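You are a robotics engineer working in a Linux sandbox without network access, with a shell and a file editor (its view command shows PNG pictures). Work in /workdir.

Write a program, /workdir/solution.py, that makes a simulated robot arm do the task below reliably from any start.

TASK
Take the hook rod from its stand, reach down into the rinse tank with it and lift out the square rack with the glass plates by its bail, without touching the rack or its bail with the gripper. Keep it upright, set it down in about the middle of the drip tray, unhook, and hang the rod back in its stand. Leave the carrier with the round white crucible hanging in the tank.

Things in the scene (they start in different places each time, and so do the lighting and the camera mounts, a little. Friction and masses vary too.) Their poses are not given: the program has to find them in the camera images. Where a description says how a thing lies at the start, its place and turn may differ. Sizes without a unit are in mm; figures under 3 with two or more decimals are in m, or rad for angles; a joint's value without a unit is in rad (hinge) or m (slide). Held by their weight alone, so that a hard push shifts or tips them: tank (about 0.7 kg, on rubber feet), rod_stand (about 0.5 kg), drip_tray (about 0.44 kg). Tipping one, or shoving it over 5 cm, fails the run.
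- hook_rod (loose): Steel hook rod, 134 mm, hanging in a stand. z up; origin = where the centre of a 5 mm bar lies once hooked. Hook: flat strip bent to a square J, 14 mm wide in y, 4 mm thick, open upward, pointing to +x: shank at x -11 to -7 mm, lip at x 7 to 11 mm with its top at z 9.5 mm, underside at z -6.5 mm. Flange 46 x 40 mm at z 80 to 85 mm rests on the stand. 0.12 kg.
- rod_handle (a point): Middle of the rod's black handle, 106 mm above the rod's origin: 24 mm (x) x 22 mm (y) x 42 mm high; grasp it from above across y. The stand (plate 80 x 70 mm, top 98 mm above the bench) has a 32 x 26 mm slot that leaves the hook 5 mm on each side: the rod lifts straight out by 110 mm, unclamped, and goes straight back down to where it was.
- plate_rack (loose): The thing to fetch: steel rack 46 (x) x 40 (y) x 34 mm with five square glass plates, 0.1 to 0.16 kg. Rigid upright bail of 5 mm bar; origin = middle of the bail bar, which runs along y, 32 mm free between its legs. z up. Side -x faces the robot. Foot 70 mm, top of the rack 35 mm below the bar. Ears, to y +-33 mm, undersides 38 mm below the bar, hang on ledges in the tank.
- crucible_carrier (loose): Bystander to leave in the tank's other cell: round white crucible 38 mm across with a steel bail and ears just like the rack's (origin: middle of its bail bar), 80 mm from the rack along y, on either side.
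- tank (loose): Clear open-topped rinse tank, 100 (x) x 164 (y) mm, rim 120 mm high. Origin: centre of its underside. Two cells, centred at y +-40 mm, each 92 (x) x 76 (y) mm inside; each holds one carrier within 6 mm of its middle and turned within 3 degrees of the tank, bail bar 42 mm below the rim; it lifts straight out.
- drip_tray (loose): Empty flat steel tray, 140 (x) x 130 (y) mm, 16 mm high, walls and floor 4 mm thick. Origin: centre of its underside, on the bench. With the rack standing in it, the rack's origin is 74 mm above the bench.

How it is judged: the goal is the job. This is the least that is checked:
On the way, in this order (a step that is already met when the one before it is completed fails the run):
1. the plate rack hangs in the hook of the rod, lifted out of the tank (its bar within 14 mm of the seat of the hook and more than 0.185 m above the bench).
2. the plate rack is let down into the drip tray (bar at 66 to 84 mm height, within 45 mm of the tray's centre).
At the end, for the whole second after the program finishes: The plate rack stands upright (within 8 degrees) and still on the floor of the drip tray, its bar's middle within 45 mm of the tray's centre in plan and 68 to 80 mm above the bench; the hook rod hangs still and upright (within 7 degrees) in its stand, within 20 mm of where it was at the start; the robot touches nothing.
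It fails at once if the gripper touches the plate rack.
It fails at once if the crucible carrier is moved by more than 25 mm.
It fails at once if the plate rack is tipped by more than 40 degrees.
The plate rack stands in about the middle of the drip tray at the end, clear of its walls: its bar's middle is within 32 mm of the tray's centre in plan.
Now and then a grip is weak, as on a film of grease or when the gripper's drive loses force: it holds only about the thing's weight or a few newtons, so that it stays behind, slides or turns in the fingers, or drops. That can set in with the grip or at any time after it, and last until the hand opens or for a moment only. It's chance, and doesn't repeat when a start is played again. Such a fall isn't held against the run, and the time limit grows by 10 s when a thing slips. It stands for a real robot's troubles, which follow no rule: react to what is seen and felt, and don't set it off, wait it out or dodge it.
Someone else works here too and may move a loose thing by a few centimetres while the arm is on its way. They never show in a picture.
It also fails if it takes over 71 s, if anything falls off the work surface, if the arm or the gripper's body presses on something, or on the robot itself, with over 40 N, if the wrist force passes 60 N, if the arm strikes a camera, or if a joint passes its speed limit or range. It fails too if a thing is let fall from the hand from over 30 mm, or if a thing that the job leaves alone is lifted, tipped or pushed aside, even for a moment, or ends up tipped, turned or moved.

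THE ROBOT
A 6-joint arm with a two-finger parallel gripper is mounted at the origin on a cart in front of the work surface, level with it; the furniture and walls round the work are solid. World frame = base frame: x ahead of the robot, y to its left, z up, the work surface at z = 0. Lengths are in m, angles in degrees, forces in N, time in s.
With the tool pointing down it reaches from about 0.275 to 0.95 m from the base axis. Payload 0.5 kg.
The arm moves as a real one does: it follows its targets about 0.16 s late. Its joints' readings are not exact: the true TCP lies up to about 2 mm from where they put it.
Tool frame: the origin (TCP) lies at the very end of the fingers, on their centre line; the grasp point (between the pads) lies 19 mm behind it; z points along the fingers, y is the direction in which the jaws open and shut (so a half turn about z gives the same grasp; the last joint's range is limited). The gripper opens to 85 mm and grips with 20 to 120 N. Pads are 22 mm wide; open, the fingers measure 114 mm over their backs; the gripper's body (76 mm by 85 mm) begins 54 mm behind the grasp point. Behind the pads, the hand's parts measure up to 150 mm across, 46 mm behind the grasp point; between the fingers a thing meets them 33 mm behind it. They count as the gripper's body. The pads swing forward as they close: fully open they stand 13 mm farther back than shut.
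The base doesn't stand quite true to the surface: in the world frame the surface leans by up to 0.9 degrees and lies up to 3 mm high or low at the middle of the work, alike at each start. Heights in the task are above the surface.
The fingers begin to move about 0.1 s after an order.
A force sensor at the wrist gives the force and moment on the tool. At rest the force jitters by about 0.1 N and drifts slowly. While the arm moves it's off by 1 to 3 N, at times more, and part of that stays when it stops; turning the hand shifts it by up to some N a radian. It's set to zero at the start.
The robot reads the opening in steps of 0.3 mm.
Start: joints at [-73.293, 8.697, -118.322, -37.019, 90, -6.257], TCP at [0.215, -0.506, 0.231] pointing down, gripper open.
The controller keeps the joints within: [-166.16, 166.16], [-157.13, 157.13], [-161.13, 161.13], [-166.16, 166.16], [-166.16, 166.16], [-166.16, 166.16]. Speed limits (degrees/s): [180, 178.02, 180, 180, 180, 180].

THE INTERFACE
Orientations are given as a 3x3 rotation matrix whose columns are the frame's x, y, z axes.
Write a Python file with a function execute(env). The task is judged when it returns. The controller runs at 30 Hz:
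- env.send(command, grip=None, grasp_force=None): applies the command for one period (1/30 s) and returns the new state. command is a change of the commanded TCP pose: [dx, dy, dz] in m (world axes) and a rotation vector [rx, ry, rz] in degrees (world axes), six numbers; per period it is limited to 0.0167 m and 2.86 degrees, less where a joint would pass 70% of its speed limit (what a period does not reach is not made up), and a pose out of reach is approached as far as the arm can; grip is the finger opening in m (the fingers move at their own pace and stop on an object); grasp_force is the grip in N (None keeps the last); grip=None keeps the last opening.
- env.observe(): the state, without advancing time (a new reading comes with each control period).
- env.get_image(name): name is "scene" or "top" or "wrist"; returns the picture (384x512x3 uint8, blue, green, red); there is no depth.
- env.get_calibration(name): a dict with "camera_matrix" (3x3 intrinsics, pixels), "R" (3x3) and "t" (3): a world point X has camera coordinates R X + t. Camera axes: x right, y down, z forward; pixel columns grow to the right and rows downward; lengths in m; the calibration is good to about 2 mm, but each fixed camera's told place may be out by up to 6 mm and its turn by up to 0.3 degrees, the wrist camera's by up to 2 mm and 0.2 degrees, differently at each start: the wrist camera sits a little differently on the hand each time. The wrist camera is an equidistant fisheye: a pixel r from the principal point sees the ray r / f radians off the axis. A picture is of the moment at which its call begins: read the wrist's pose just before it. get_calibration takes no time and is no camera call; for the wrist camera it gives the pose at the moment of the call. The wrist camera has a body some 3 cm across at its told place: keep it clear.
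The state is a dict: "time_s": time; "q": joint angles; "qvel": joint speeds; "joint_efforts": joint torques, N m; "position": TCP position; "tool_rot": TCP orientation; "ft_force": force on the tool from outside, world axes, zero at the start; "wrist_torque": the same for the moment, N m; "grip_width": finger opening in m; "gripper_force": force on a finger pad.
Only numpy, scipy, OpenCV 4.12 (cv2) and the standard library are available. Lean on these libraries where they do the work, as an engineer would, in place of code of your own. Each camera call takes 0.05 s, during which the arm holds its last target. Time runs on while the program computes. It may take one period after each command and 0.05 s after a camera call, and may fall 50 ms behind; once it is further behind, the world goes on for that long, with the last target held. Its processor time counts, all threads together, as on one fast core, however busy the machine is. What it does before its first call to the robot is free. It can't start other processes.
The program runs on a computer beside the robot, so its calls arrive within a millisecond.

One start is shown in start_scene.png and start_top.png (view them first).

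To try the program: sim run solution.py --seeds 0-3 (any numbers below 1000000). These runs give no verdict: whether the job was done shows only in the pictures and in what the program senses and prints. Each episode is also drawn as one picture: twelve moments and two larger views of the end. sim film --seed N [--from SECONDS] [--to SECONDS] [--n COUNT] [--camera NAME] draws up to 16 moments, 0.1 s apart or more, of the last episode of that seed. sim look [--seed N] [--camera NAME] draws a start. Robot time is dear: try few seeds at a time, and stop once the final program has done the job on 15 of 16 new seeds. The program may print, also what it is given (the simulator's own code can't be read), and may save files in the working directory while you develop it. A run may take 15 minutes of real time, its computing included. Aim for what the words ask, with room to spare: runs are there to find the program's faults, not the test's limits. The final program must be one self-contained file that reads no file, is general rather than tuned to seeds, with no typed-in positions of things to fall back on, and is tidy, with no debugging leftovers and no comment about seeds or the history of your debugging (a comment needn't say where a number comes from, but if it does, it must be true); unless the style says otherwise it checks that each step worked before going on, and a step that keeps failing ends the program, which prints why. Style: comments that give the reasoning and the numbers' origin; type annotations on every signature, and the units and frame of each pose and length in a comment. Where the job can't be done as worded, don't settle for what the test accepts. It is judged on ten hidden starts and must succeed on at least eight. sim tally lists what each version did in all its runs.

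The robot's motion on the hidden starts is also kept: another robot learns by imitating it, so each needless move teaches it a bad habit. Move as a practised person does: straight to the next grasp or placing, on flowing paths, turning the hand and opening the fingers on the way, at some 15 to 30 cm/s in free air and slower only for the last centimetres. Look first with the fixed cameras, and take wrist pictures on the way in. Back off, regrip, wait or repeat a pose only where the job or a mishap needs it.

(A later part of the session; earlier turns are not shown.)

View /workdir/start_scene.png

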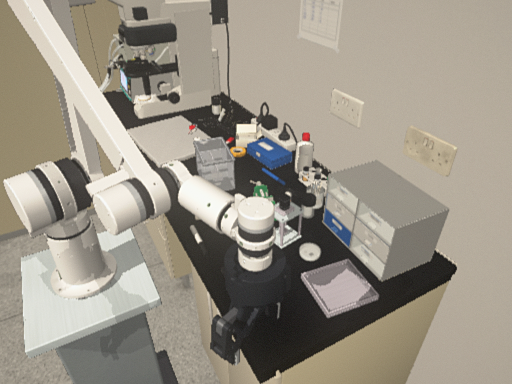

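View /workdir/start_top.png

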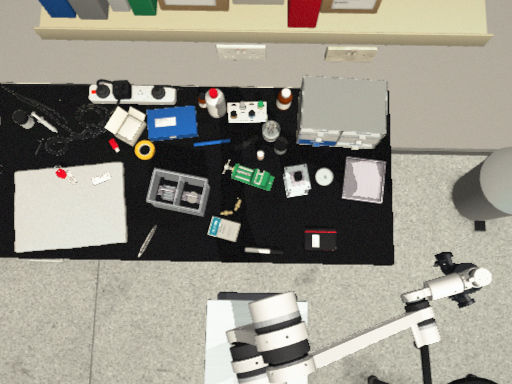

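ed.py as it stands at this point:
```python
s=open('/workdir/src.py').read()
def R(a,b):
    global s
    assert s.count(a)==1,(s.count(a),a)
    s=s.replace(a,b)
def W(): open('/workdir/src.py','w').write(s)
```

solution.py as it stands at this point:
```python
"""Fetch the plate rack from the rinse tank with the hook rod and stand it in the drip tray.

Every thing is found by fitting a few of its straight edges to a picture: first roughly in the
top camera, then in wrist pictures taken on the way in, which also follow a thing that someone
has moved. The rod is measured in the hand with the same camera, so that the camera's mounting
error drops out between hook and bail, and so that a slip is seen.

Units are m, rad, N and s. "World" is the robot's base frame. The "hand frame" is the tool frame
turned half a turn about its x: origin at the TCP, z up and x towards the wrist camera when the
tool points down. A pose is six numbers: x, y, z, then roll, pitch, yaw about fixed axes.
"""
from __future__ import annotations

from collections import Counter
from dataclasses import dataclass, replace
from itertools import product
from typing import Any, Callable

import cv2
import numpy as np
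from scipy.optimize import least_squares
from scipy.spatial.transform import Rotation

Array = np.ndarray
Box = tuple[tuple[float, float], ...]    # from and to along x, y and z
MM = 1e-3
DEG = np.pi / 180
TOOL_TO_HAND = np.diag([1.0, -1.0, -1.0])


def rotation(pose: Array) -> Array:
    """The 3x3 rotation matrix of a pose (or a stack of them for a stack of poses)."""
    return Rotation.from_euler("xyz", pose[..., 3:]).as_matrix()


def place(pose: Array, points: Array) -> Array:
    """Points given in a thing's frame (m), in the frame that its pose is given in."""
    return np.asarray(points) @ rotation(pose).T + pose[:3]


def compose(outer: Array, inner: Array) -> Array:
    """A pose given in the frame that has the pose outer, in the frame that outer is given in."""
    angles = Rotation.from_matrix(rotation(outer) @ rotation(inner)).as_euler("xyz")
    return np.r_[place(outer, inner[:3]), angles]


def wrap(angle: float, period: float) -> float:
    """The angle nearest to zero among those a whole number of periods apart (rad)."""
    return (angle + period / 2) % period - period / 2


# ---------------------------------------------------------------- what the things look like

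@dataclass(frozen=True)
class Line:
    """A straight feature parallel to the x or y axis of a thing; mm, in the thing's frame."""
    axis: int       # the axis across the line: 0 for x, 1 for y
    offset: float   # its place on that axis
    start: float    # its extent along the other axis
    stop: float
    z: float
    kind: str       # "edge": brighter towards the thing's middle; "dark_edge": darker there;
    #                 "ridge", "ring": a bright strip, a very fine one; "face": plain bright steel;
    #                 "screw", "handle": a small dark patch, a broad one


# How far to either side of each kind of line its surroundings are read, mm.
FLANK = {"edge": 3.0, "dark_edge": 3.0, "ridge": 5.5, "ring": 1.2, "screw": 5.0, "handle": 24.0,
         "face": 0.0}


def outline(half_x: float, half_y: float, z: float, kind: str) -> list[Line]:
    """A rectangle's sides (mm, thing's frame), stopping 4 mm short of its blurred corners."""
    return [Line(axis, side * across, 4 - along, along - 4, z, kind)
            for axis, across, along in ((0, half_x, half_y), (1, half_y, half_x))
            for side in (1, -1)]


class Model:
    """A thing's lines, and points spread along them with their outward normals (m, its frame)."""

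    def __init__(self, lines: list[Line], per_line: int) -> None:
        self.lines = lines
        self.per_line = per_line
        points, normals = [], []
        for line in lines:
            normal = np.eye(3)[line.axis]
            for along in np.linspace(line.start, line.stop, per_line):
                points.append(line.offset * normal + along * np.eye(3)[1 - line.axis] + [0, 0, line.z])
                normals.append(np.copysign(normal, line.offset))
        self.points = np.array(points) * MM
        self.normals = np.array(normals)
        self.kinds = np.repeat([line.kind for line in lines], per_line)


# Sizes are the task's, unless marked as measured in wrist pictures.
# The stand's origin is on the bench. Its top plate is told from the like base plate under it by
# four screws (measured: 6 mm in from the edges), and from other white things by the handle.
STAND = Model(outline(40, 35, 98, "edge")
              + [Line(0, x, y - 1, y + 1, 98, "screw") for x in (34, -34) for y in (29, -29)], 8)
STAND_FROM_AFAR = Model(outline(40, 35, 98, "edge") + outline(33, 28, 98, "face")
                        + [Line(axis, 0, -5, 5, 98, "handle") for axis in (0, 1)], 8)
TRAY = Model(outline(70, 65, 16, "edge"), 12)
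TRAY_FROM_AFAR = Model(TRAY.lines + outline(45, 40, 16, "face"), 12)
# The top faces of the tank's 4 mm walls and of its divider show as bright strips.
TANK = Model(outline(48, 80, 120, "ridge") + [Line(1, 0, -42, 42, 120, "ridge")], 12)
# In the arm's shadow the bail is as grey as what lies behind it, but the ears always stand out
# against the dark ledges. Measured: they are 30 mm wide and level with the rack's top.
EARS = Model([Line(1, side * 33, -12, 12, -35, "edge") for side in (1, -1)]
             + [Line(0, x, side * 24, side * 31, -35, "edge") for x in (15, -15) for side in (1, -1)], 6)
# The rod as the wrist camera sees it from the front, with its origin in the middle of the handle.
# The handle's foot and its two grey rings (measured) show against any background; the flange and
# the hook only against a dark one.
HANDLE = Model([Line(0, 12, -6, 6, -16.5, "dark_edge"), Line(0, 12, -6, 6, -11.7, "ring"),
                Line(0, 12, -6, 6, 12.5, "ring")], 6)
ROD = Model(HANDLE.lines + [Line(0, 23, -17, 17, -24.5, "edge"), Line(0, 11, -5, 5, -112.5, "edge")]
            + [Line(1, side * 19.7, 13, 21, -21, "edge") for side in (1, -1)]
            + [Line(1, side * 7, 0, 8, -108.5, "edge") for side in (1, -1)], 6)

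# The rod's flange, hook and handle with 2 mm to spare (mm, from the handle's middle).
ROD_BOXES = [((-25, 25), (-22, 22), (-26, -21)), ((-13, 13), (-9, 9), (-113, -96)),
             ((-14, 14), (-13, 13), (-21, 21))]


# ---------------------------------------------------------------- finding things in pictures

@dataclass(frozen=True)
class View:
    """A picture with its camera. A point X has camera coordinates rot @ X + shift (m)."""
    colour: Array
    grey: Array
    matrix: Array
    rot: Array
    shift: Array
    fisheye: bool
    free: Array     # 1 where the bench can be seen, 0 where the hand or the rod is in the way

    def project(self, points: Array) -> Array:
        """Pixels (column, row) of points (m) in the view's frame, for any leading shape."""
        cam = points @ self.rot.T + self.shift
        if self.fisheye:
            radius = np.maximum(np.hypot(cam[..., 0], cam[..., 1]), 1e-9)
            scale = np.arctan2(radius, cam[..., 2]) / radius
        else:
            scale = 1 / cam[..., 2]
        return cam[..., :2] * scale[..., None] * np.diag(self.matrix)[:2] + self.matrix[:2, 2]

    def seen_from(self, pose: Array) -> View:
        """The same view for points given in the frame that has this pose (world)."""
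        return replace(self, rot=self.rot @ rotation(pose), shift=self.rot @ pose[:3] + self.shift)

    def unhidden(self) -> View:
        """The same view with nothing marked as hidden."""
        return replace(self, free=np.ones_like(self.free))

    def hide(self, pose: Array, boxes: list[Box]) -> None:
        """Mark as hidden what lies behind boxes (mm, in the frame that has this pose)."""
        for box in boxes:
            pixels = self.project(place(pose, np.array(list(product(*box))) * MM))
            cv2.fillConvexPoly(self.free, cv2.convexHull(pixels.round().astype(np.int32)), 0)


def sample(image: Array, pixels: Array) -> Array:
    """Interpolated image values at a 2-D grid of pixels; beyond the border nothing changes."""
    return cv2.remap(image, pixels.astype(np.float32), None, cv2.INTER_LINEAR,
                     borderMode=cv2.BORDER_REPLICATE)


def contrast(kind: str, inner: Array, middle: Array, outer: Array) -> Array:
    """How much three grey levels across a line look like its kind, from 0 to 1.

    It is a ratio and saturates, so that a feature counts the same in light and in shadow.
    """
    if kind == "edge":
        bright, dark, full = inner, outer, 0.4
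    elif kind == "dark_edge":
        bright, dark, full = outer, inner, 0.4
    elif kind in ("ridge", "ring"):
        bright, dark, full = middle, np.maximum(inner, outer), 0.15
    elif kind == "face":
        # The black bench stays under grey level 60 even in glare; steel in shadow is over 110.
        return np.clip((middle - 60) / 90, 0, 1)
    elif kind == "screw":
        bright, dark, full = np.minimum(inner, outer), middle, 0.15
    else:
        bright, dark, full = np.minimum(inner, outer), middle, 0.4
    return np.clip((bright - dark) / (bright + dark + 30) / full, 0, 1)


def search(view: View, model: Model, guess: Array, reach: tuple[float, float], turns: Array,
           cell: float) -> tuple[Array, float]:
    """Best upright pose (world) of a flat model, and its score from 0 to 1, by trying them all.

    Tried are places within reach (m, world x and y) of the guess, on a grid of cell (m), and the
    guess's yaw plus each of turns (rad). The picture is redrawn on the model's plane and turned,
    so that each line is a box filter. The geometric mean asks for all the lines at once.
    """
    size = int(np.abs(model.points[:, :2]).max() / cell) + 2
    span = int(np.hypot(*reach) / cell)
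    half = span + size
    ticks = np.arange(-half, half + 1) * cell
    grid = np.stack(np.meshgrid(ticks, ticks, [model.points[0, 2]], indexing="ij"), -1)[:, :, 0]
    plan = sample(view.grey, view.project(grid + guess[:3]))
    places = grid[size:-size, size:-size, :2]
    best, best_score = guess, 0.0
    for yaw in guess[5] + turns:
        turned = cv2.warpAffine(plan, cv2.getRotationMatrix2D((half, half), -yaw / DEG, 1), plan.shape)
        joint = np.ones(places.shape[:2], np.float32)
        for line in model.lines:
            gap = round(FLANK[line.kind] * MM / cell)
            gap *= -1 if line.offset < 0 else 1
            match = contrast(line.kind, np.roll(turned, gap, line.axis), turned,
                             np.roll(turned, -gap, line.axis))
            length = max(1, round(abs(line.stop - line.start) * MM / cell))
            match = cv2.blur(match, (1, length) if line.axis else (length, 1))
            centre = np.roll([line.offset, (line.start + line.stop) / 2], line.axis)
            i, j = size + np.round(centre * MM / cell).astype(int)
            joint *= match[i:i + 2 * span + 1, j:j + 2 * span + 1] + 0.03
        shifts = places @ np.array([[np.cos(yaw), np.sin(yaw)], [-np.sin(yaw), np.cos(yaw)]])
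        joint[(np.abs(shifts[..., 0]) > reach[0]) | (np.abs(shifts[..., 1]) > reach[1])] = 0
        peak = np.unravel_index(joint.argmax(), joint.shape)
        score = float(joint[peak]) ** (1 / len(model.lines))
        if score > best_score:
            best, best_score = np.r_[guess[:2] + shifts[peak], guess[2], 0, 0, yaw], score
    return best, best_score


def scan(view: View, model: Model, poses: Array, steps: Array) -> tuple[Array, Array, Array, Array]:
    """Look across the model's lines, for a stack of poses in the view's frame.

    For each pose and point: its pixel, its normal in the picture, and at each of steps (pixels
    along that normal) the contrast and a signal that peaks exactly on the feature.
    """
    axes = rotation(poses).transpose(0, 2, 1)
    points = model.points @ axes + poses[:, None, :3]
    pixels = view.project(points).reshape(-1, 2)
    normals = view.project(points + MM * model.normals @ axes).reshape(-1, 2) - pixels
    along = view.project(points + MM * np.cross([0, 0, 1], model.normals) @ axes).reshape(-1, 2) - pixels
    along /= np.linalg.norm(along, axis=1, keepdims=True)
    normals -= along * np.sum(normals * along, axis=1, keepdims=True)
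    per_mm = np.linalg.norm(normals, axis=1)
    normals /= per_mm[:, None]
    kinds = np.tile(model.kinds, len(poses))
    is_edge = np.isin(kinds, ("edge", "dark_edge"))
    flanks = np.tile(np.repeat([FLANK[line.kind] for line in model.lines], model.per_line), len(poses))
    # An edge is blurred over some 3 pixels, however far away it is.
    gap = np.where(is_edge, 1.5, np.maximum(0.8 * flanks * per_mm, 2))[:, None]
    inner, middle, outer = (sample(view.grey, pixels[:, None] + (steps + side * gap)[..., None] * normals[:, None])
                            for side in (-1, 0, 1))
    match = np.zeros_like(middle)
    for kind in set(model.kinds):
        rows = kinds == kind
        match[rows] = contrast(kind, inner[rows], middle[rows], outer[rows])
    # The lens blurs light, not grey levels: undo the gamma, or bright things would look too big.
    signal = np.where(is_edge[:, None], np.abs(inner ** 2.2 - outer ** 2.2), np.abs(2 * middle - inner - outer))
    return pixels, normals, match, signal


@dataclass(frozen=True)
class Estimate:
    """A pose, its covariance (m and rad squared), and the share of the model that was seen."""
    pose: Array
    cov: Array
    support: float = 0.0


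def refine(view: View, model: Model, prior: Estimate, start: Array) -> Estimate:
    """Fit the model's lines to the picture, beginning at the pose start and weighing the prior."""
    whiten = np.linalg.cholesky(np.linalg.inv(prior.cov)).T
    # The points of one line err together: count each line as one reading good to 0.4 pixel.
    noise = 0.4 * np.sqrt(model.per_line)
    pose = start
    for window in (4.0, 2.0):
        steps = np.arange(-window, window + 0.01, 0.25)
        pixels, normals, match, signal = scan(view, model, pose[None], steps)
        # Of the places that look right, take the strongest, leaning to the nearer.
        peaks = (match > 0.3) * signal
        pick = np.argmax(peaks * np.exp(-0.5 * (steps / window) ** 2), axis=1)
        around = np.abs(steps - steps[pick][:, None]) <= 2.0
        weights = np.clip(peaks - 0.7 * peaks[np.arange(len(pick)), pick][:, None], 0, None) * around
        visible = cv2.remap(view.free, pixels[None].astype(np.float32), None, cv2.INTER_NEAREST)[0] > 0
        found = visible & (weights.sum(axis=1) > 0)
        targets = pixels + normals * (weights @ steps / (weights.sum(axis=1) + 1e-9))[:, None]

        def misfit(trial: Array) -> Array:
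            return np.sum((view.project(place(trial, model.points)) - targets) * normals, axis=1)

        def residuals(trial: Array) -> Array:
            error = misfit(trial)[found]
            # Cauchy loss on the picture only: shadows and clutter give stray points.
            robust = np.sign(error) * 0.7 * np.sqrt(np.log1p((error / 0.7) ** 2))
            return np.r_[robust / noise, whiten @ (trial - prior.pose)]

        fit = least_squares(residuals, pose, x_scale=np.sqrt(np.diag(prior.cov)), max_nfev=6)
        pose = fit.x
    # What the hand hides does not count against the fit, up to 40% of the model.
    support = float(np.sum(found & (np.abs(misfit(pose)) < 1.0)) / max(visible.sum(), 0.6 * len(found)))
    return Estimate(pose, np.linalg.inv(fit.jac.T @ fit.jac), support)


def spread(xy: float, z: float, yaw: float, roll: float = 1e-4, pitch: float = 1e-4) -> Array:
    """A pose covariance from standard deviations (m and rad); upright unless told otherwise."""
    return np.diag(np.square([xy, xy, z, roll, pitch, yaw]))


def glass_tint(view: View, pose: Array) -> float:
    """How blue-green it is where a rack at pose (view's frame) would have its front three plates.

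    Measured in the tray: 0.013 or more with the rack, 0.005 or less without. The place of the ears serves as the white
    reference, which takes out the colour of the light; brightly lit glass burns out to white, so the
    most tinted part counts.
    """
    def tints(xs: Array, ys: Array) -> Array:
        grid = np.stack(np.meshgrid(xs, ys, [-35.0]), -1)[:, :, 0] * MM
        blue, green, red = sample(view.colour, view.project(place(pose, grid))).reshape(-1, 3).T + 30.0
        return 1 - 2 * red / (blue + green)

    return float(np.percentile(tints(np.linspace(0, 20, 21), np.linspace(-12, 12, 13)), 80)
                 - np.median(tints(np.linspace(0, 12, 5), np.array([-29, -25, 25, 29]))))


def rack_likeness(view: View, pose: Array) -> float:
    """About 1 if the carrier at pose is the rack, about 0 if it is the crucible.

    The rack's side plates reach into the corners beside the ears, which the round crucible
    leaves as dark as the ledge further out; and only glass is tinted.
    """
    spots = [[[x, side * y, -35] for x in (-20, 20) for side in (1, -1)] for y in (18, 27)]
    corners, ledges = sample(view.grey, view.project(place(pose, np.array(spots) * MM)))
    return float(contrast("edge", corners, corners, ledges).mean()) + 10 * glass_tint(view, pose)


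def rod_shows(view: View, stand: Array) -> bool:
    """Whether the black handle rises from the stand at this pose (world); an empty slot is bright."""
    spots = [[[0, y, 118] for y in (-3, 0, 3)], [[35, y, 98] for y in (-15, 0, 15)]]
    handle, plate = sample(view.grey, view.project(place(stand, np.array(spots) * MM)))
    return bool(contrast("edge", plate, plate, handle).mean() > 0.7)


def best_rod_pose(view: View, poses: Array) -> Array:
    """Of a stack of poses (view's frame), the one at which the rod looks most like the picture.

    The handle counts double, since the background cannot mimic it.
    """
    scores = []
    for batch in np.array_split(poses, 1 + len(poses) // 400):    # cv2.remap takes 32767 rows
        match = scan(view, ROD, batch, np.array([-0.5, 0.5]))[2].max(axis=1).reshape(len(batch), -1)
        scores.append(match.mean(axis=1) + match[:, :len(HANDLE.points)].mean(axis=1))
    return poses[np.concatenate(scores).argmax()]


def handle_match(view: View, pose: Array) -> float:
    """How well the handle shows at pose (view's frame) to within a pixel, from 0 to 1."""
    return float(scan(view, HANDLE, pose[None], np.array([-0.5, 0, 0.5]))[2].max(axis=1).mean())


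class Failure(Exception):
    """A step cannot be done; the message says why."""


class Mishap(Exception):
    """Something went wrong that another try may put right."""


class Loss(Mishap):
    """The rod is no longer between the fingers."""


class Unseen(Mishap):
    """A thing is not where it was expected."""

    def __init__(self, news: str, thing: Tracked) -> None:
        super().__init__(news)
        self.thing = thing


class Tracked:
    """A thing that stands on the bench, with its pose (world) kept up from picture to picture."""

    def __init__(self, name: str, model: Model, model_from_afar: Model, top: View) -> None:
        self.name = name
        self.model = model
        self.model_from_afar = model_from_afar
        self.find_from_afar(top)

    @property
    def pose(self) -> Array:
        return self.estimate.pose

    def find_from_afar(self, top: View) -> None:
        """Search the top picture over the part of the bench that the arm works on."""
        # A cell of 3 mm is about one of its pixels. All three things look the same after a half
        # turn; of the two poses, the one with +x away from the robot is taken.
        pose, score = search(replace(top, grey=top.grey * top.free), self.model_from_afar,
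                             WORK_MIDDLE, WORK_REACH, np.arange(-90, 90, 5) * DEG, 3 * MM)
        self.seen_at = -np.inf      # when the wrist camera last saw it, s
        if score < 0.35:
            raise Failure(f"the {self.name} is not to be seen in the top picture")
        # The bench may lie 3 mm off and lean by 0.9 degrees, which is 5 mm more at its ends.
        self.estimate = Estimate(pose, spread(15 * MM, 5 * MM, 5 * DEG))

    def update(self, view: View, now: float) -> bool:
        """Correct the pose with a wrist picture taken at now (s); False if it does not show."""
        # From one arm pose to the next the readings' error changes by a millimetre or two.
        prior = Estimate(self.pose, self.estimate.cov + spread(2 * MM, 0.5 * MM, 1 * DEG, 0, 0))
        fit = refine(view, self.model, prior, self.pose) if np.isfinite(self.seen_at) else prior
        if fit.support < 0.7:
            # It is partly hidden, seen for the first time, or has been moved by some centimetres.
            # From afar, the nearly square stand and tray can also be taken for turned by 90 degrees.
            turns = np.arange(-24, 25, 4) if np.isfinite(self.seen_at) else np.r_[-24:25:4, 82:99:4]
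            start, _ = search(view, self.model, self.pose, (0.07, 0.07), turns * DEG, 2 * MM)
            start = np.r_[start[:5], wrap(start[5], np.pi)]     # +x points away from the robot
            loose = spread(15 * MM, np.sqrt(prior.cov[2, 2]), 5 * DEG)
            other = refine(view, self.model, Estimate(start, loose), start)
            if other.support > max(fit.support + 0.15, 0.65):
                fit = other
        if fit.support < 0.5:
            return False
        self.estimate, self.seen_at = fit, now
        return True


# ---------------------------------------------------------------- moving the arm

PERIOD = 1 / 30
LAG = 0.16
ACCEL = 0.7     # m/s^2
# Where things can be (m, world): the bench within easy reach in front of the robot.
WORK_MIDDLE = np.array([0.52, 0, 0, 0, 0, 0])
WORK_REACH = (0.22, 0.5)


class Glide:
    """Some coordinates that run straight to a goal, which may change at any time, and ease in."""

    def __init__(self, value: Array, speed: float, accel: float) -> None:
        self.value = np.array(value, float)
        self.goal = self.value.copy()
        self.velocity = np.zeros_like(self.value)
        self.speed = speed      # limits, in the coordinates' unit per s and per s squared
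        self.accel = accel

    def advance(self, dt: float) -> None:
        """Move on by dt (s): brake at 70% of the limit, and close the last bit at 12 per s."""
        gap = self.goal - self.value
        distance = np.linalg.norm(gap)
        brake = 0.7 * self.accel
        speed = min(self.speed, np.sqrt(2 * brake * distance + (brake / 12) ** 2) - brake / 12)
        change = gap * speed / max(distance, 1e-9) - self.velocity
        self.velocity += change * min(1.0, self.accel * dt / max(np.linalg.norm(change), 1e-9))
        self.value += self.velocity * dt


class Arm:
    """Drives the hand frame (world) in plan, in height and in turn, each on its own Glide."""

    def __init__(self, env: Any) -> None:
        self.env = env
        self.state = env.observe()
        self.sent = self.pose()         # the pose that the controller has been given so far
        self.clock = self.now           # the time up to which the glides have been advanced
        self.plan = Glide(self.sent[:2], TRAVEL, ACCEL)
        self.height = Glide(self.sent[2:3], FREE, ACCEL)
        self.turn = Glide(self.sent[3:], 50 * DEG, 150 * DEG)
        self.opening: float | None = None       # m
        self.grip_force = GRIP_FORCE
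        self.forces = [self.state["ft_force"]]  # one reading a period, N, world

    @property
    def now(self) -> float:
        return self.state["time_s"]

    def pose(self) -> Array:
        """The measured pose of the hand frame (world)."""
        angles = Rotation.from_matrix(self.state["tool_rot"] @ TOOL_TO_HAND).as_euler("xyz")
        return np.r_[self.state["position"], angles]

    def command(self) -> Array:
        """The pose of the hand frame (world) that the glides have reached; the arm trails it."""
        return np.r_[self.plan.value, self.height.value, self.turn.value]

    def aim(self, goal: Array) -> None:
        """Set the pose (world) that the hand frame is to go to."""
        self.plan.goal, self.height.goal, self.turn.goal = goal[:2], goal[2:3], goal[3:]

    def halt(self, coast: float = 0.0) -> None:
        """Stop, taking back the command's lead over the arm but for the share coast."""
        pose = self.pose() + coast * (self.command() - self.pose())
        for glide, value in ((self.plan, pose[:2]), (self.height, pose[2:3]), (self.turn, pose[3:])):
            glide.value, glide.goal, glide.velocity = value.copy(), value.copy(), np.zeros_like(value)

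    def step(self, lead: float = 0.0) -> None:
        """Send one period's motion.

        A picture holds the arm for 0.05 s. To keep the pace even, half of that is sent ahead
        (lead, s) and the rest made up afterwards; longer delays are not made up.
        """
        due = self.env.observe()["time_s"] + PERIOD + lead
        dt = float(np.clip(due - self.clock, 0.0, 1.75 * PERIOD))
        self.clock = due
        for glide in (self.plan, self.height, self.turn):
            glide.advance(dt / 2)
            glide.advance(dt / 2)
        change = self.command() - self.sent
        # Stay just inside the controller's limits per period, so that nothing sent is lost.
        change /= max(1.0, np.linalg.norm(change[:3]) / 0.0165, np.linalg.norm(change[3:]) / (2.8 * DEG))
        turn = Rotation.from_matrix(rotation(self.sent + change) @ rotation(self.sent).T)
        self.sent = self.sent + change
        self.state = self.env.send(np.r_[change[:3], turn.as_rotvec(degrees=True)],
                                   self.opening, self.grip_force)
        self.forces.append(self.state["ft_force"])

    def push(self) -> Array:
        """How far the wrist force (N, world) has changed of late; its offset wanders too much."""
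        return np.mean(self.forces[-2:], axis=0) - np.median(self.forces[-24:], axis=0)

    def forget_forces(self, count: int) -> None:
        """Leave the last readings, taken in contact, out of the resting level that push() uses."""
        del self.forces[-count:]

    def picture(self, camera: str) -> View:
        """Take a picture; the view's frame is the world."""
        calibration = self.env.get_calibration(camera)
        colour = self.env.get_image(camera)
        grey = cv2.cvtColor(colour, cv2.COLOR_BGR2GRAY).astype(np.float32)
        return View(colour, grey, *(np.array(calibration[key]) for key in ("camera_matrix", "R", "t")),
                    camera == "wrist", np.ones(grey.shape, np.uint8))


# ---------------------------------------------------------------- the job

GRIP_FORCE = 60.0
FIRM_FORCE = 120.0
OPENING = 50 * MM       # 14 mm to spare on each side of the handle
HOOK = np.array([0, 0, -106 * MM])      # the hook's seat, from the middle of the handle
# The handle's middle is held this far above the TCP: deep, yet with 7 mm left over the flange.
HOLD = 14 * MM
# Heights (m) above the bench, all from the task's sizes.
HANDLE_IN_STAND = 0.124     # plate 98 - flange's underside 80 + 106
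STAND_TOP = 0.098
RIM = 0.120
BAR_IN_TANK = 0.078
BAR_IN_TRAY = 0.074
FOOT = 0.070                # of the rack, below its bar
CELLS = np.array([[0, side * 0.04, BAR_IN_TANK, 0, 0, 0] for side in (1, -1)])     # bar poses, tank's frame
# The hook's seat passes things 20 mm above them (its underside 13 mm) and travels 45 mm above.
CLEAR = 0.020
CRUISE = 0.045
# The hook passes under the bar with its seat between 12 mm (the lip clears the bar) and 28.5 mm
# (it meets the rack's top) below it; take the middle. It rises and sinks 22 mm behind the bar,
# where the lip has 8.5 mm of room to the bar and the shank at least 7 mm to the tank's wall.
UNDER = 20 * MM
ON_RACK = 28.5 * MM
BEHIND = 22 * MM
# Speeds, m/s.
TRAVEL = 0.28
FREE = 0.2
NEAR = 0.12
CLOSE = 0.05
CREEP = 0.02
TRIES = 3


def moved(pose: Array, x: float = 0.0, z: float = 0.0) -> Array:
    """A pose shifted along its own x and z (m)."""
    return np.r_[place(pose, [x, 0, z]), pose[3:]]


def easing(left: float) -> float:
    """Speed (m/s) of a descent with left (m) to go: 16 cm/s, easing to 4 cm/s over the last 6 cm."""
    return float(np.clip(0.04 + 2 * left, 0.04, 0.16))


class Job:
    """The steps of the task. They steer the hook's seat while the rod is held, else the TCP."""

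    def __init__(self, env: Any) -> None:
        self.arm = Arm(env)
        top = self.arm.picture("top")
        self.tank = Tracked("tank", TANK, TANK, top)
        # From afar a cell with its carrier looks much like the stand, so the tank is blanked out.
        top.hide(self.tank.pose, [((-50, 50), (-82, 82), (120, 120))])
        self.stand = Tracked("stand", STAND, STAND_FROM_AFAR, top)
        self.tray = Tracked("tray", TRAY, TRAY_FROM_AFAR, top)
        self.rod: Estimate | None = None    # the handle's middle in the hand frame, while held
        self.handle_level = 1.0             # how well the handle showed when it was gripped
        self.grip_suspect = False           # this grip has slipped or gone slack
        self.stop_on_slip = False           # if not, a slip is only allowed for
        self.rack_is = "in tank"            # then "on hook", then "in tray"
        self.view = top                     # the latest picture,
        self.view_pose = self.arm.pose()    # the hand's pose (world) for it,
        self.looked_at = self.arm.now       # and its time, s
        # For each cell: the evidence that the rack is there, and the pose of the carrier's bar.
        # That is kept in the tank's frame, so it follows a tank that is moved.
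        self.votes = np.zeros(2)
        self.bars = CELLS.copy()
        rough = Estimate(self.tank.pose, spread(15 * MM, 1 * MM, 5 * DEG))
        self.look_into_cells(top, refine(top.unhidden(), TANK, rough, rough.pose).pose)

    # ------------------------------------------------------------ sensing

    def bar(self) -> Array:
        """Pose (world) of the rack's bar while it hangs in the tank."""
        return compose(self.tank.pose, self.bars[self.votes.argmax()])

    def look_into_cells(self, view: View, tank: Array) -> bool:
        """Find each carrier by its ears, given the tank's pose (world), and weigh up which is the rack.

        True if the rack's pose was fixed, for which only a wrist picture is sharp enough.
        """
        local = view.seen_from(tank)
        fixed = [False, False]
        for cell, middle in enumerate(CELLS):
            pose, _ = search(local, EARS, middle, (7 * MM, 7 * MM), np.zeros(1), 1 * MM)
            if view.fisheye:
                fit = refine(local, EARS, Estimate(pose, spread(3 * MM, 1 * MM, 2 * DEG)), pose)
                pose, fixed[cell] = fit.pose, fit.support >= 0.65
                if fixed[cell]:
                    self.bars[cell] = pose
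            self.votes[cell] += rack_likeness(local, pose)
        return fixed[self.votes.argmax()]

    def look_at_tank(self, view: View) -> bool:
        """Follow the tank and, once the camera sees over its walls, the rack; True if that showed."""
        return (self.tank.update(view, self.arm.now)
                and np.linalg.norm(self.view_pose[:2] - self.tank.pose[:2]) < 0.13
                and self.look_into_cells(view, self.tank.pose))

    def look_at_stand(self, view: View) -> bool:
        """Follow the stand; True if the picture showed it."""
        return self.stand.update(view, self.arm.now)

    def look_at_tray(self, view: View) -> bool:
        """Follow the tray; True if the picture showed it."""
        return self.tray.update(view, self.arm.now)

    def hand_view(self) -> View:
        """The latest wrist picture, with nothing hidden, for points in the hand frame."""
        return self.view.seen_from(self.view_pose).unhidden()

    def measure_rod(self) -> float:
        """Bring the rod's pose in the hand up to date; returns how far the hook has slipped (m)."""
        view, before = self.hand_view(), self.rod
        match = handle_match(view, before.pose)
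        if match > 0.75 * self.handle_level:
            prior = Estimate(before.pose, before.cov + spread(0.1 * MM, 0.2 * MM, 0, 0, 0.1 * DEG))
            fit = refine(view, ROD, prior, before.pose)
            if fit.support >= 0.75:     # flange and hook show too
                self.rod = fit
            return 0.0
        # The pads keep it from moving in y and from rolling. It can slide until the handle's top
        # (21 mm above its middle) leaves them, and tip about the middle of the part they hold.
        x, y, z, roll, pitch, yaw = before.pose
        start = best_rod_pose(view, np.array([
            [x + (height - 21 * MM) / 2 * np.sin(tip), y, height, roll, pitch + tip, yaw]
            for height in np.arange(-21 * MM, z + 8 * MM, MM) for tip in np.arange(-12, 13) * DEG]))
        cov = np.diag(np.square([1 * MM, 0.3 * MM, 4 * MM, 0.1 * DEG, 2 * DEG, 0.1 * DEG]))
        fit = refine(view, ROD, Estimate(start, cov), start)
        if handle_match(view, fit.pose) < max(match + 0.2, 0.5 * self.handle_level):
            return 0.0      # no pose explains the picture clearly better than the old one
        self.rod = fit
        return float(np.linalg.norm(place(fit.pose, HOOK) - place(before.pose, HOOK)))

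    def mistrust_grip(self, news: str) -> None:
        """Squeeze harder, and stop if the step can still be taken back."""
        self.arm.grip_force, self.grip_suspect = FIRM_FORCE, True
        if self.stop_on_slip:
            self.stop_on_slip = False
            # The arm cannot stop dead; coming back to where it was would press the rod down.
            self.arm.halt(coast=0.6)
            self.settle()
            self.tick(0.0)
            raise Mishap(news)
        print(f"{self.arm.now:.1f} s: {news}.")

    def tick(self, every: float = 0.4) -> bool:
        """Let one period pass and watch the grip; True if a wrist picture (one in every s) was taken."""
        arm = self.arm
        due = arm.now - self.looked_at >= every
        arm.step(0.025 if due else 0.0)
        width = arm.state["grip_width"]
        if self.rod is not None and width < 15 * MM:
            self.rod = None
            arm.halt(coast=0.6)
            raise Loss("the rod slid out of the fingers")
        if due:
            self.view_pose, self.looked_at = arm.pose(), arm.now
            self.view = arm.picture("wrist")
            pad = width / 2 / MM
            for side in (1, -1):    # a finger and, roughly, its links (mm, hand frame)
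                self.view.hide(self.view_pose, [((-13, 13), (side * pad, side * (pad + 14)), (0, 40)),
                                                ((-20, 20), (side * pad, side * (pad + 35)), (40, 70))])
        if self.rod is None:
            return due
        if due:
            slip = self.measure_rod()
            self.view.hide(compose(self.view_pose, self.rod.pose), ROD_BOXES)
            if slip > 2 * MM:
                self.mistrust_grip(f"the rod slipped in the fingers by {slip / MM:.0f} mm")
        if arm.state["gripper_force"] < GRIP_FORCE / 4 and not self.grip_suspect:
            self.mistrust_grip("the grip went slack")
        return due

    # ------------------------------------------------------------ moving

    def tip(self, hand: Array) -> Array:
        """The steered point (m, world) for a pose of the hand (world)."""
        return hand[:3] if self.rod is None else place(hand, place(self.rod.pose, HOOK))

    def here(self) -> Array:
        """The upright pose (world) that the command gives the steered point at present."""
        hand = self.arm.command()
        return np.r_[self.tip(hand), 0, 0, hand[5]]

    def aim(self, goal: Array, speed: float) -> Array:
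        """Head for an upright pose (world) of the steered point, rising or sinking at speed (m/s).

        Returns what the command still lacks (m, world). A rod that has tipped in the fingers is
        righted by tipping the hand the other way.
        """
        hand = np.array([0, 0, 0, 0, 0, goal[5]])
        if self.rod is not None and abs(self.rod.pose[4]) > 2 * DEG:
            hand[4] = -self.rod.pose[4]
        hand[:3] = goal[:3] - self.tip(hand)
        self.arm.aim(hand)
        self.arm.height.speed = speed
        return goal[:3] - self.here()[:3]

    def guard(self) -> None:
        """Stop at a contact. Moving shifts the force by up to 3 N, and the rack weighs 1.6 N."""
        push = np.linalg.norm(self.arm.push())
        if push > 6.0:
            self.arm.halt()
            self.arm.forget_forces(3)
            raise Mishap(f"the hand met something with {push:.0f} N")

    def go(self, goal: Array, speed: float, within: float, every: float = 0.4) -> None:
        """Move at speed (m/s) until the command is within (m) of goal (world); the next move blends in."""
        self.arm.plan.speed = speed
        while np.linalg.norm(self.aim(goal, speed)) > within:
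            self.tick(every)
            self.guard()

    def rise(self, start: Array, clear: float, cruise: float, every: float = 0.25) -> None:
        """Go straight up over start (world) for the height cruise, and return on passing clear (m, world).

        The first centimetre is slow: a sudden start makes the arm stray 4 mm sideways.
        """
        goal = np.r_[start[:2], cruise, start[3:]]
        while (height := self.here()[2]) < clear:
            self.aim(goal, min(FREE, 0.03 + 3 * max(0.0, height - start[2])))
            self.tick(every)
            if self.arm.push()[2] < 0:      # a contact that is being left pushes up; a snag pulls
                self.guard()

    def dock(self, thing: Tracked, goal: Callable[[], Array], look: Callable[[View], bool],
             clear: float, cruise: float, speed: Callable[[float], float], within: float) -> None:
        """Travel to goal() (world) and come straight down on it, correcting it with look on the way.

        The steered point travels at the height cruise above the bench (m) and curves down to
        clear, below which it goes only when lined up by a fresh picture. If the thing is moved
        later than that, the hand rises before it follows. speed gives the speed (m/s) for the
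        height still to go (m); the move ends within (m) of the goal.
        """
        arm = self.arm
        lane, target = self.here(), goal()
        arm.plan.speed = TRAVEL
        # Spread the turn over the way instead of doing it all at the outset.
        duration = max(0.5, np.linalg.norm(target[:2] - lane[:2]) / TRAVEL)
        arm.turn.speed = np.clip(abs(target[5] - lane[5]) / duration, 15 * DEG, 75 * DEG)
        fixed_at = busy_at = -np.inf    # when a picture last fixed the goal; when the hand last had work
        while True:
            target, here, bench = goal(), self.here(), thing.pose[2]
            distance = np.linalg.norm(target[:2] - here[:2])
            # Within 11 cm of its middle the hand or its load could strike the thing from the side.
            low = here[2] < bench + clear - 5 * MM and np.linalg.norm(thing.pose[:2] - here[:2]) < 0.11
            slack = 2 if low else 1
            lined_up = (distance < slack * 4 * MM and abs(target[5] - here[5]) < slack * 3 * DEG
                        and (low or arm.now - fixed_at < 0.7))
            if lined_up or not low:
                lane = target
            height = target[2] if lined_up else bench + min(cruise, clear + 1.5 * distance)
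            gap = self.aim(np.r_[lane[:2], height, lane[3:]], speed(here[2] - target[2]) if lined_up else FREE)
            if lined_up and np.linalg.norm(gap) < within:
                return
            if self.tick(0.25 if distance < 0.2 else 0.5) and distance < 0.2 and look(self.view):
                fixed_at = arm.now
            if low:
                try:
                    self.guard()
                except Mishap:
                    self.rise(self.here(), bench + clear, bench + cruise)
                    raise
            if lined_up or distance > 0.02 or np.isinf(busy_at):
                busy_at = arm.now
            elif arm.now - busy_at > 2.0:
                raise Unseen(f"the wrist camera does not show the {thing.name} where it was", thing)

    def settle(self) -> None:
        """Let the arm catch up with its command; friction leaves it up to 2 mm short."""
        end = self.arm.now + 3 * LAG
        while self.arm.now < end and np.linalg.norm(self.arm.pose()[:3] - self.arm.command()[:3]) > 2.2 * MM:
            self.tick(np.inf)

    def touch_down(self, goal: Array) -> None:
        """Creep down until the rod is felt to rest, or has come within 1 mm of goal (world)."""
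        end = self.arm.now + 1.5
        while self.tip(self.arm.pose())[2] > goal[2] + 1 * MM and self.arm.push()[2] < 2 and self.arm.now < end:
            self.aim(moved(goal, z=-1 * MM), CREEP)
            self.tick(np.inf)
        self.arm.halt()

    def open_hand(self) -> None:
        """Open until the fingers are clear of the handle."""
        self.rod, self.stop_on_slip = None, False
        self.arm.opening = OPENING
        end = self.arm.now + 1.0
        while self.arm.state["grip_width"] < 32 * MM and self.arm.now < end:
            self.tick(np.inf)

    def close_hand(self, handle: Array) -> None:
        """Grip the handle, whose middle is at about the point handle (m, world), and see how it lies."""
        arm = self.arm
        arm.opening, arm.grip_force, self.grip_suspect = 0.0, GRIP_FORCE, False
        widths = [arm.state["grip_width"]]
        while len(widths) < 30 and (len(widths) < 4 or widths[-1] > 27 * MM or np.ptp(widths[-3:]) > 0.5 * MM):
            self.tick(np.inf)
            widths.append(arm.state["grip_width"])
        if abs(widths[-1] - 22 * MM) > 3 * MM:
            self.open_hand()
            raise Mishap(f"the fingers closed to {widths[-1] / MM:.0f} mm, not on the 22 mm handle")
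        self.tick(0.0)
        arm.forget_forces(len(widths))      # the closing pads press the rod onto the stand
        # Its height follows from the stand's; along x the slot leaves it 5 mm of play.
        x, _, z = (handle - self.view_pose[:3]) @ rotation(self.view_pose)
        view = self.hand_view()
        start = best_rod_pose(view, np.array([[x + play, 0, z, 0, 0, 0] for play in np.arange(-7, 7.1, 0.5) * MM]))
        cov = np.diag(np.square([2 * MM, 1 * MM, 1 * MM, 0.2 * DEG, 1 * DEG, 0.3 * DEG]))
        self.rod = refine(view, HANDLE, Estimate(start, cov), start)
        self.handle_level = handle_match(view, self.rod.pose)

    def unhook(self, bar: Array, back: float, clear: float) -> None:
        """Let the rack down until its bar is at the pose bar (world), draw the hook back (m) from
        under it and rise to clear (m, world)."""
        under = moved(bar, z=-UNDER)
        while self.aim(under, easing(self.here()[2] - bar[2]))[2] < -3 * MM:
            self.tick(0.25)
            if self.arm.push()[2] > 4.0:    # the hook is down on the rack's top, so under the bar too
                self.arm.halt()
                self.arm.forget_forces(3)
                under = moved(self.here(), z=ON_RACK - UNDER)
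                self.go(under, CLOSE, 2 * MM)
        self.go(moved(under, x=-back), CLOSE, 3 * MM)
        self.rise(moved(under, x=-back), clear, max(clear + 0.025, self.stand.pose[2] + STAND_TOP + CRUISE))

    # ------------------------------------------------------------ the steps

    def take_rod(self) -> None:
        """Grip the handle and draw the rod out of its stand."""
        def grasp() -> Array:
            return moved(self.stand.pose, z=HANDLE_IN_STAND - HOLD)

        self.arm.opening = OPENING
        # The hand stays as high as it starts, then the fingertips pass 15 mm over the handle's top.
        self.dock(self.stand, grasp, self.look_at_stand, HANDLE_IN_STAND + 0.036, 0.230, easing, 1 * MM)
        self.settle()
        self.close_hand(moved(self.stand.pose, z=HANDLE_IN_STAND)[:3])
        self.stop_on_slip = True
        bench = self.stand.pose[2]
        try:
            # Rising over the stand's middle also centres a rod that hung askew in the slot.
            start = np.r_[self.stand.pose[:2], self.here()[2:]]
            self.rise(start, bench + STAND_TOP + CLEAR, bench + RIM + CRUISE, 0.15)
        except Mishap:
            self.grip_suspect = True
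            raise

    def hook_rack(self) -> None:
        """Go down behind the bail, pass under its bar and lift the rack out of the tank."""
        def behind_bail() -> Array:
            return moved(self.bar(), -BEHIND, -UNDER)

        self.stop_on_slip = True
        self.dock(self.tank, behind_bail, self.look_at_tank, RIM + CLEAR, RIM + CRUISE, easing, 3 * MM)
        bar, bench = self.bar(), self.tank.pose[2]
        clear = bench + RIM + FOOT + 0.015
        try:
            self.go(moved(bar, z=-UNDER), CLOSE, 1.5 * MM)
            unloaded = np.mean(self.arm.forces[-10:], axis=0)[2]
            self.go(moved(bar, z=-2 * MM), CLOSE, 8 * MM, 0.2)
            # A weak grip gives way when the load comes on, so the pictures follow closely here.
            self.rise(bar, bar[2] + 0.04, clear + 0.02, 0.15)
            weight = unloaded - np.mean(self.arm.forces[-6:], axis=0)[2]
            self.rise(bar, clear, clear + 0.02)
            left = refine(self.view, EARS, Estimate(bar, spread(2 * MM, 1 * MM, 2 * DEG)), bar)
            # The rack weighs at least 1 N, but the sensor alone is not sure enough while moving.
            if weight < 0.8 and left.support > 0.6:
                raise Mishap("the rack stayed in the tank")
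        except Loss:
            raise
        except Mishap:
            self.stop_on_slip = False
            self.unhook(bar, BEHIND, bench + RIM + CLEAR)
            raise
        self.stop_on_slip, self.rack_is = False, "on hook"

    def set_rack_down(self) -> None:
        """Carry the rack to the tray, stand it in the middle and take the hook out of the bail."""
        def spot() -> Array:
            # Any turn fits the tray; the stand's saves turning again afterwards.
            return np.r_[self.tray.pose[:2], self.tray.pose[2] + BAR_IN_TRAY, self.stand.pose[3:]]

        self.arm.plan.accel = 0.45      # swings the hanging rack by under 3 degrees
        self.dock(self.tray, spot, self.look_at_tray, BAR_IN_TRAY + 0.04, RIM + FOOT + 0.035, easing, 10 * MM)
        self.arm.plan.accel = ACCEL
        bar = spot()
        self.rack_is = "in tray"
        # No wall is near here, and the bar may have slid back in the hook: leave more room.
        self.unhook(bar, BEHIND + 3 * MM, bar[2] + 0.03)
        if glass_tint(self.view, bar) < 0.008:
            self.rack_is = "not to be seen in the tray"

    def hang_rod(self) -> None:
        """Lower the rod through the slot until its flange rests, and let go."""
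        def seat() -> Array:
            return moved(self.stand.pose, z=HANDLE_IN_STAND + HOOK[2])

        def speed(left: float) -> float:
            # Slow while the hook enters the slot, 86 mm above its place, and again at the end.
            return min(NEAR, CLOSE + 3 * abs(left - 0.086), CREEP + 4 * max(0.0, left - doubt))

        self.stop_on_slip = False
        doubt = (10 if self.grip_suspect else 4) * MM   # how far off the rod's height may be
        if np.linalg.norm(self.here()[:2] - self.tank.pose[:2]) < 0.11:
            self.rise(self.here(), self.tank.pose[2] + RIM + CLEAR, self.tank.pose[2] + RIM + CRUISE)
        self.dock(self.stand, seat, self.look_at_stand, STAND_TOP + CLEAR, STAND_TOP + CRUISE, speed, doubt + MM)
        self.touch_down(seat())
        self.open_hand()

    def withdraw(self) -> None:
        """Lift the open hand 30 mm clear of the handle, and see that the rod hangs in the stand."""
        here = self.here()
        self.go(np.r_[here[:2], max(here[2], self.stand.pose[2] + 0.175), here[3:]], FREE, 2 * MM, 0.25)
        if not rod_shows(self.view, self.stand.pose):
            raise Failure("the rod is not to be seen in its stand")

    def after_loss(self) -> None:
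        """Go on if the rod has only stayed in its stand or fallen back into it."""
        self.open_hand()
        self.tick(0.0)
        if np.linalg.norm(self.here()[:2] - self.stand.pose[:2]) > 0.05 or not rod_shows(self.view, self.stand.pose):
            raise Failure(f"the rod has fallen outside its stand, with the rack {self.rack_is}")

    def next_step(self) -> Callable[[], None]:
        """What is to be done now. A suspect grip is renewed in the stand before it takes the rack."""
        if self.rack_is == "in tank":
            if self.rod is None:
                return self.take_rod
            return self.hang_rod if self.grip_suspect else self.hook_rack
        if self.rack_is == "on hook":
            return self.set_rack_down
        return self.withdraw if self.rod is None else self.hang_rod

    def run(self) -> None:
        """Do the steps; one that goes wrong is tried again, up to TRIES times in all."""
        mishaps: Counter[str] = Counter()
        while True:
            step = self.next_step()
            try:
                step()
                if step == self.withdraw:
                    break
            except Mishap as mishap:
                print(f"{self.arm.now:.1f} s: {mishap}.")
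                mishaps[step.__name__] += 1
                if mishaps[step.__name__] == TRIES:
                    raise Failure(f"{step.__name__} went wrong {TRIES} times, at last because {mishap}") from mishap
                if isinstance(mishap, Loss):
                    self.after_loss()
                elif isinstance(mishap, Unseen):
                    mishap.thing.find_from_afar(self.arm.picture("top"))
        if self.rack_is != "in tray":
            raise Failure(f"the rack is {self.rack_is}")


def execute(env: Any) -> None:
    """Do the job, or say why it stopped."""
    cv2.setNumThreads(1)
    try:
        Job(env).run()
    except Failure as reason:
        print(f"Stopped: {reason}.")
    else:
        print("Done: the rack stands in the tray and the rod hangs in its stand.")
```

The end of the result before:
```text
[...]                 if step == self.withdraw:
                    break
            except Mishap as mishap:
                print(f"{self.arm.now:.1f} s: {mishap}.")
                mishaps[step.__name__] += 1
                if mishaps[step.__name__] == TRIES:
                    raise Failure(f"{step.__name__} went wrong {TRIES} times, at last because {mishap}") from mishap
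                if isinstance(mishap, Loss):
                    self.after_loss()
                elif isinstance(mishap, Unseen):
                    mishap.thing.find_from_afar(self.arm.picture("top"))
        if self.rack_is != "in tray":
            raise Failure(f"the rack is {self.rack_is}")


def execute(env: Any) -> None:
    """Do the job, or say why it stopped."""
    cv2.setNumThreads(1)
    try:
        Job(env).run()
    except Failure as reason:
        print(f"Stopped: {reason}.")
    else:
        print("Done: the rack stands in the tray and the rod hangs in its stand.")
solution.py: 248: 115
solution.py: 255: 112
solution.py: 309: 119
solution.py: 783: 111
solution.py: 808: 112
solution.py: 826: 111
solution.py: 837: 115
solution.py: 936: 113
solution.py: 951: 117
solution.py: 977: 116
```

```bash
cd /workdir; python3 - <<'E'
from ed import *
R('''        bar = spot()
        self.rack_is = "in tray"
        # No wall is near here, and the bar may have slid back in the hook: leave more room.
        self.unhook(bar, BEHIND + 3 * MM, bar[2] + 0.03)
        print("tint in tray", self.arm.now, glass_tint(self.view, bar))  # DBG
        if glass_tint(self.view, bar) < 0.008:
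            self.rack_is = "not to be seen in the tray"
''','''        self.rack_is = "over tray"

    def leave_rack(self) -> None:
        """Stand the rack in the tray, take the hook out of the bail and see that the rack stays."""
        bar = self.spot()
        # No wall is near here, and the bar may have slid back in the hook: leave more room.
        self.unhook(bar, BEHIND + 3 * MM, bar[2] + 0.03)
        print("tint in tray", self.arm.now, glass_tint(self.view, bar))  # DBG
        # If it is not there, the rod is still put away before the program gives up.
        self.rack_is = "in tray" if glass_tint(self.view, bar) > 0.008 else "not to be seen in the tray"
''')
R('''    def set_rack_down(self) -> None:
        """Carry the rack to the tray, stand it in the middle and take the hook out of the bail."""
        def spot() -> Array:
            # Any turn fits the tray; the stand's saves turning again afterwards.
            return np.r_[self.tray.pose[:2], self.tray.pose[2] + BAR_IN_TRAY, self.stand.pose[3:]]

''','''    def carry_rack(self) -> None:
        """Carry the rack, its foot 35 mm above the tank's rim, to 1 cm over the middle of the tray."""
''')
R("self.dock(self.tray, spot, self.look_at_tray, BAR_IN_TRAY + 0.04, RIM + FOOT + 0.035, easing, 10 * MM)","self.dock(self.tray, self.spot, self.look_at_tray, BAR_IN_TRAY + 0.04, RIM + FOOT + 0.035,\n                  easing, 10 * MM)")
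R('''    def look_into_cells(''','''    def spot(self) -> Array:
        """Pose (world) that the bar is to have in the tray.

        Any turn fits the tray; the stand's saves turning the hand again afterwards.
        """
        return np.r_[self.tray.pose[:2], self.tray.pose[2] + BAR_IN_TRAY, self.stand.pose[3:]]

    def look_into_cells(''')
R('''            return self.set_rack_down
''','''            return self.carry_rack
        if self.rack_is == "over tray":
            return self.leave_rack
''')
R('# then "on hook", then "in tray"','# then "on hook", "over tray" and "in tray"')
R("# The black bench stays under grey level 60 even in glare; steel in shadow is over 110.","# A face has no surroundings to compare with, but steel is far brighter than the black bench.")
R("    It is a ratio and saturates,","    It saturates, and but for a face is a ratio,")
R("so that a feature counts the same in light and in shadow.","so that a feature counts in light and shadow alike.")
R('''    Measured in the tray: 0.013 or more with the rack, 0.005 or less without. The place of the ears serves as the white
    reference, which takes out the colour of the light; brightly lit glass burns out to white, so the
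    most tinted part counts.''','''    Measured from above the tray: 0.012 or more with the rack, 0.005 or less without. The place of
    the ears serves as the white reference, which takes out the colour of the light. Brightly lit
    glass burns out to white, so the most tinted part counts. Lengths here are mm, rack's frame.''')
R('''    inner, middle, outer = (sample(view.grey, pixels[:, None] + (steps + side * gap)[..., None] * normals[:, None])
                            for side in (-1, 0, 1))''','''    inner, middle, outer = (
        sample(view.grey, pixels[:, None] + (steps + side * gap)[..., None] * normals[:, None])
        for side in (-1, 0, 1))''')
R("np.abs(inner ** 2.2 - outer ** 2.2), np.abs(2","np.abs(inner ** 2.2 - outer ** 2.2),\n                      np.abs(2")
R("# the hook only against a dark one.","# the hook only against a dark one. The flange's outline is set as measured, just inside its corners.")
R("Best upright pose (world) of","Best upright pose (view's frame) of")
R("(m, world x and y) of the guess","(m, in x and y) of the guess")
R('''beginning at the pose start and weighing the prior."""''','''from the pose start, weighing the prior (view's frame)."""''')
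R("carrier at pose is the rack,","carrier at pose (view's frame) is the rack,")
R("and only glass is tinted.","and only glass is tinted. Spots are mm, rack's frame.")
R("""    spots = [[[0, y, 118] for y in (-3, 0, 3)], [[35, y, 98] for y in (-15, 0, 15)]]
""","""    spots = [[[0, y, 118] for y in (-3, 0, 3)], [[35, y, 98] for y in (-15, 0, 15)]]    # mm, stand's frame
""")
R('''    def pose(self) -> Array:
        return self.estimate.pose''','''    def pose(self) -> Array:
        """Pose (world) of its origin on the bench, so that z is the bench's height there."""
        return self.estimate.pose''')
R('''    def now(self) -> float:
''','''    def now(self) -> float:
        """The time of the latest reading, s."""
''')
R('''PERIOD = 1 / 30
LAG = 0.16
ACCEL = 0.7     # m/s^2
# Where things can be (m, world): the bench within easy reach in front of the robot.
WORK_MIDDLE = np.array([0.52, 0, 0, 0, 0, 0])
WORK_REACH = (0.22, 0.5)
''','''PERIOD = 1 / 30     # s
LAG = 0.16          # s, of the arm behind its command
ACCEL = 0.7         # m/s^2
# Speeds, m/s.
TRAVEL = 0.28       # across the bench
FREE = 0.2          # up and down in free air
NEAR = 0.12         # with the shank in the stand's slot
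CLOSE = 0.05        # with the hook a few millimetres from something
CREEP = 0.02        # into contact
# Grip, N: ample for the 2.8 N of rod and rack; and the gripper's most, for a grip that slips.
GRIP_FORCE = 60.0
FIRM_FORCE = 120.0
''')
R('''GRIP_FORCE = 60.0
FIRM_FORCE = 120.0
OPENING''','OPENING')
R('''# Speeds, m/s.
TRAVEL = 0.28
FREE = 0.2
NEAR = 0.12
CLOSE = 0.05
CREEP = 0.02
TRIES = 3''','TRIES = 3       # of each step')
R('''class Tracked:''','''# The area searched from afar (m, world): the bench within easy reach in front of the robot.
WORK_MIDDLE = np.array([0.52, 0, 0, 0, 0, 0])
WORK_REACH = (0.22, 0.5)


class Tracked:''')
R("""        # turn; of the two poses, the one with +x away from the robot is taken.""","""        # turn from above; of the two poses, the one with +x away from the robot is taken.""")
R("Stop at a contact. Moving shifts the force by up to 3 N, and the rack weighs 1.6 N.","Stop at a contact: 6 N is above the 3 N that moving adds plus the rack's 1.6 N of weight.")
R("""            if lined_up and np.linalg.norm(gap) < within:""","""            if lined_up and np.linalg.norm(gap) < within:""")
R("""            gap = self.aim(np.r_[lane[:2], height, lane[3:]], speed(here[2] - target[2]) if lined_up else FREE)""","""            pace = speed(here[2] - target[2]) if lined_up else FREE
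            gap = self.aim(np.r_[lane[:2], height, lane[3:]], pace)""")
R("""        while self.tip(self.arm.pose())[2] > goal[2] + 1 * MM and self.arm.push()[2] < 2 and self.arm.now < end:""","""        while (self.tip(self.arm.pose())[2] > goal[2] + 1 * MM and self.arm.push()[2] < 2
               and self.arm.now < end):""")
R("""        while len(widths) < 30 and (len(widths) < 4 or widths[-1] > 27 * MM or np.ptp(widths[-3:]) > 0.5 * MM):
            self.tick(np.inf)
            widths.append(arm.state["grip_width"])
""","""        for _ in range(30):     # until the fingers have stood still for two periods, 1 s at most
            self.tick(np.inf)
            widths.append(arm.state["grip_width"])
            if len(widths) > 3 and widths[-1] < 27 * MM and np.ptp(widths[-3:]) < 0.5 * MM:
                break
""")
R("""        start = best_rod_pose(view, np.array([[x + play, 0, z, 0, 0, 0] for play in np.arange(-7, 7.1, 0.5) * MM]))""","""        plays = np.arange(-7, 7.1, 0.5) * MM
        start = best_rod_pose(view, np.array([[x + play, 0, z, 0, 0, 0] for play in plays]))""")
R("STAND_TOP + CRUISE, speed, doubt + MM)","STAND_TOP + CRUISE,\n                  speed, doubt + MM)")
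R("""        if np.linalg.norm(self.here()[:2] - self.stand.pose[:2]) > 0.05 or not rod_shows(self.view, self.stand.pose):""","""        over_stand = np.linalg.norm(self.here()[:2] - self.stand.pose[:2]) < 0.05
        if not (over_stand and rod_shows(self.view, self.stand.pose)):""")
R("""raise Failure(f"{step.__name__} went wrong {TRIES} times, at last because {mishap}") from mishap""","""raise Failure(f"{step.__name__} went wrong {TRIES} times: {mishap}") from mishap""")
R("""        clear = bench + RIM + FOOT + 0.015
""","""        clear = bench + RIM + FOOT + 0.015      # m, world: the rack's foot is then over the rim
""")
R("""            # The rack weighs at least 1 N, but the sensor alone is not sure enough while moving.""","""            # The rack weighs at least 1 N, but a moving sensor alone is not sure enough: its ears
            # must also still show in the cell.""")
R("""        def grasp() -> Array:
""","""        def grasp() -> Array:   # pose of the TCP, world
""")
R("""        def behind_bail() -> Array:
""","""        def behind_bail() -> Array:     # pose of the hook's seat, world
""")
R("""        def seat() -> Array:
""","""        def seat() -> Array:    # pose of the hook's seat when the rod hangs, world
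""")
R("""        def speed(left: float) -> float:
""","""        def speed(left: float) -> float:    # m/s, with left (m) to go
""")
R("""        if np.linalg.norm(self.here()[:2] - self.tank.pose[:2]) < 0.11:
""","""        if np.linalg.norm(self.here()[:2] - self.tank.pose[:2]) < 0.11:     # it may be in the tank
""")
W()
E
cat > mk.sh <<'E'
python3 - <<'P'
import re
s=''.join(l for l in open('/workdir/src.py') if '# DBG' not in l)
open('/workdir/solution.py','w').write(re.sub(r'\n{4,}','\n\n\n',s))
P
E
sh mk.sh; awk 'length>110{print FNR": "length}' solution.py
cat src.py devtail.py > dev2.py; cat >> dev2.py <<'E'
_hook = Job.hook_rack; _bar = Job.bar; _dock = Job.dock; N = [0, True]
def hook_rack(self): N[0] += 1; _hook(self)
def dock(self, *a): N[1] = True; _dock(self, *a); N[1] = False
def bar(self):
    b = _bar(self)
    if N[0] == 1: return moved(b, 0.018)
    if N[0] == 2 and not N[1]: return moved(b, -0.020)
    return b
Job.hook_rack = hook_rack; Job.bar = bar; Job.dock = dock
E
sim run dev2.py --seeds 12 | grep -vE 'stand  |tank  |rod   |votes|cell'
```

```text
seed 12: ran (21.76 s, 0.64 s of it while the program computed)
  peaks (forces smoothed over 0.04 s; joint_speed as a share of its limit): {'wrist_N': 47.61, 'joint_speed': 0.29}
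  printed:
    afar tank [ 0.488  0.276 -0.262] 0.67
    afar stand [ 0.494 -0.114  0.087] 0.87
    afar tray [ 0.493 -0.318  0.   ] 1.01
    == take_rod 0.0
       4.31 grip   [ 1.2  0.  12.8] [ 0.  -0.5  0. ] 1.00
    == hook_rack 5.225
    8.5 s: the hand met something with 17 N.
    == hook_rack 8.5083
    hooked 11.475 0.33 0.19444444444444445
    == carry_rack 11.475
    == leave_rack 14.7917
    tint in tray 16.625 0.005626269502011741
    == hang_rod 16.625
    touch 19.575 [ 0.00049218 -0.00028846  0.00095003] [-0.37491394 -0.21315878 -0.04437464]
    == withdraw 19.775
    rod shows True
    Stopped: the rack is not to be seen in the tray.
    saved /workdir/d/r25992_2282_196.pkl
seed 12 drawn, picture: /workdir/pics/film_54_12.png
1 run
```

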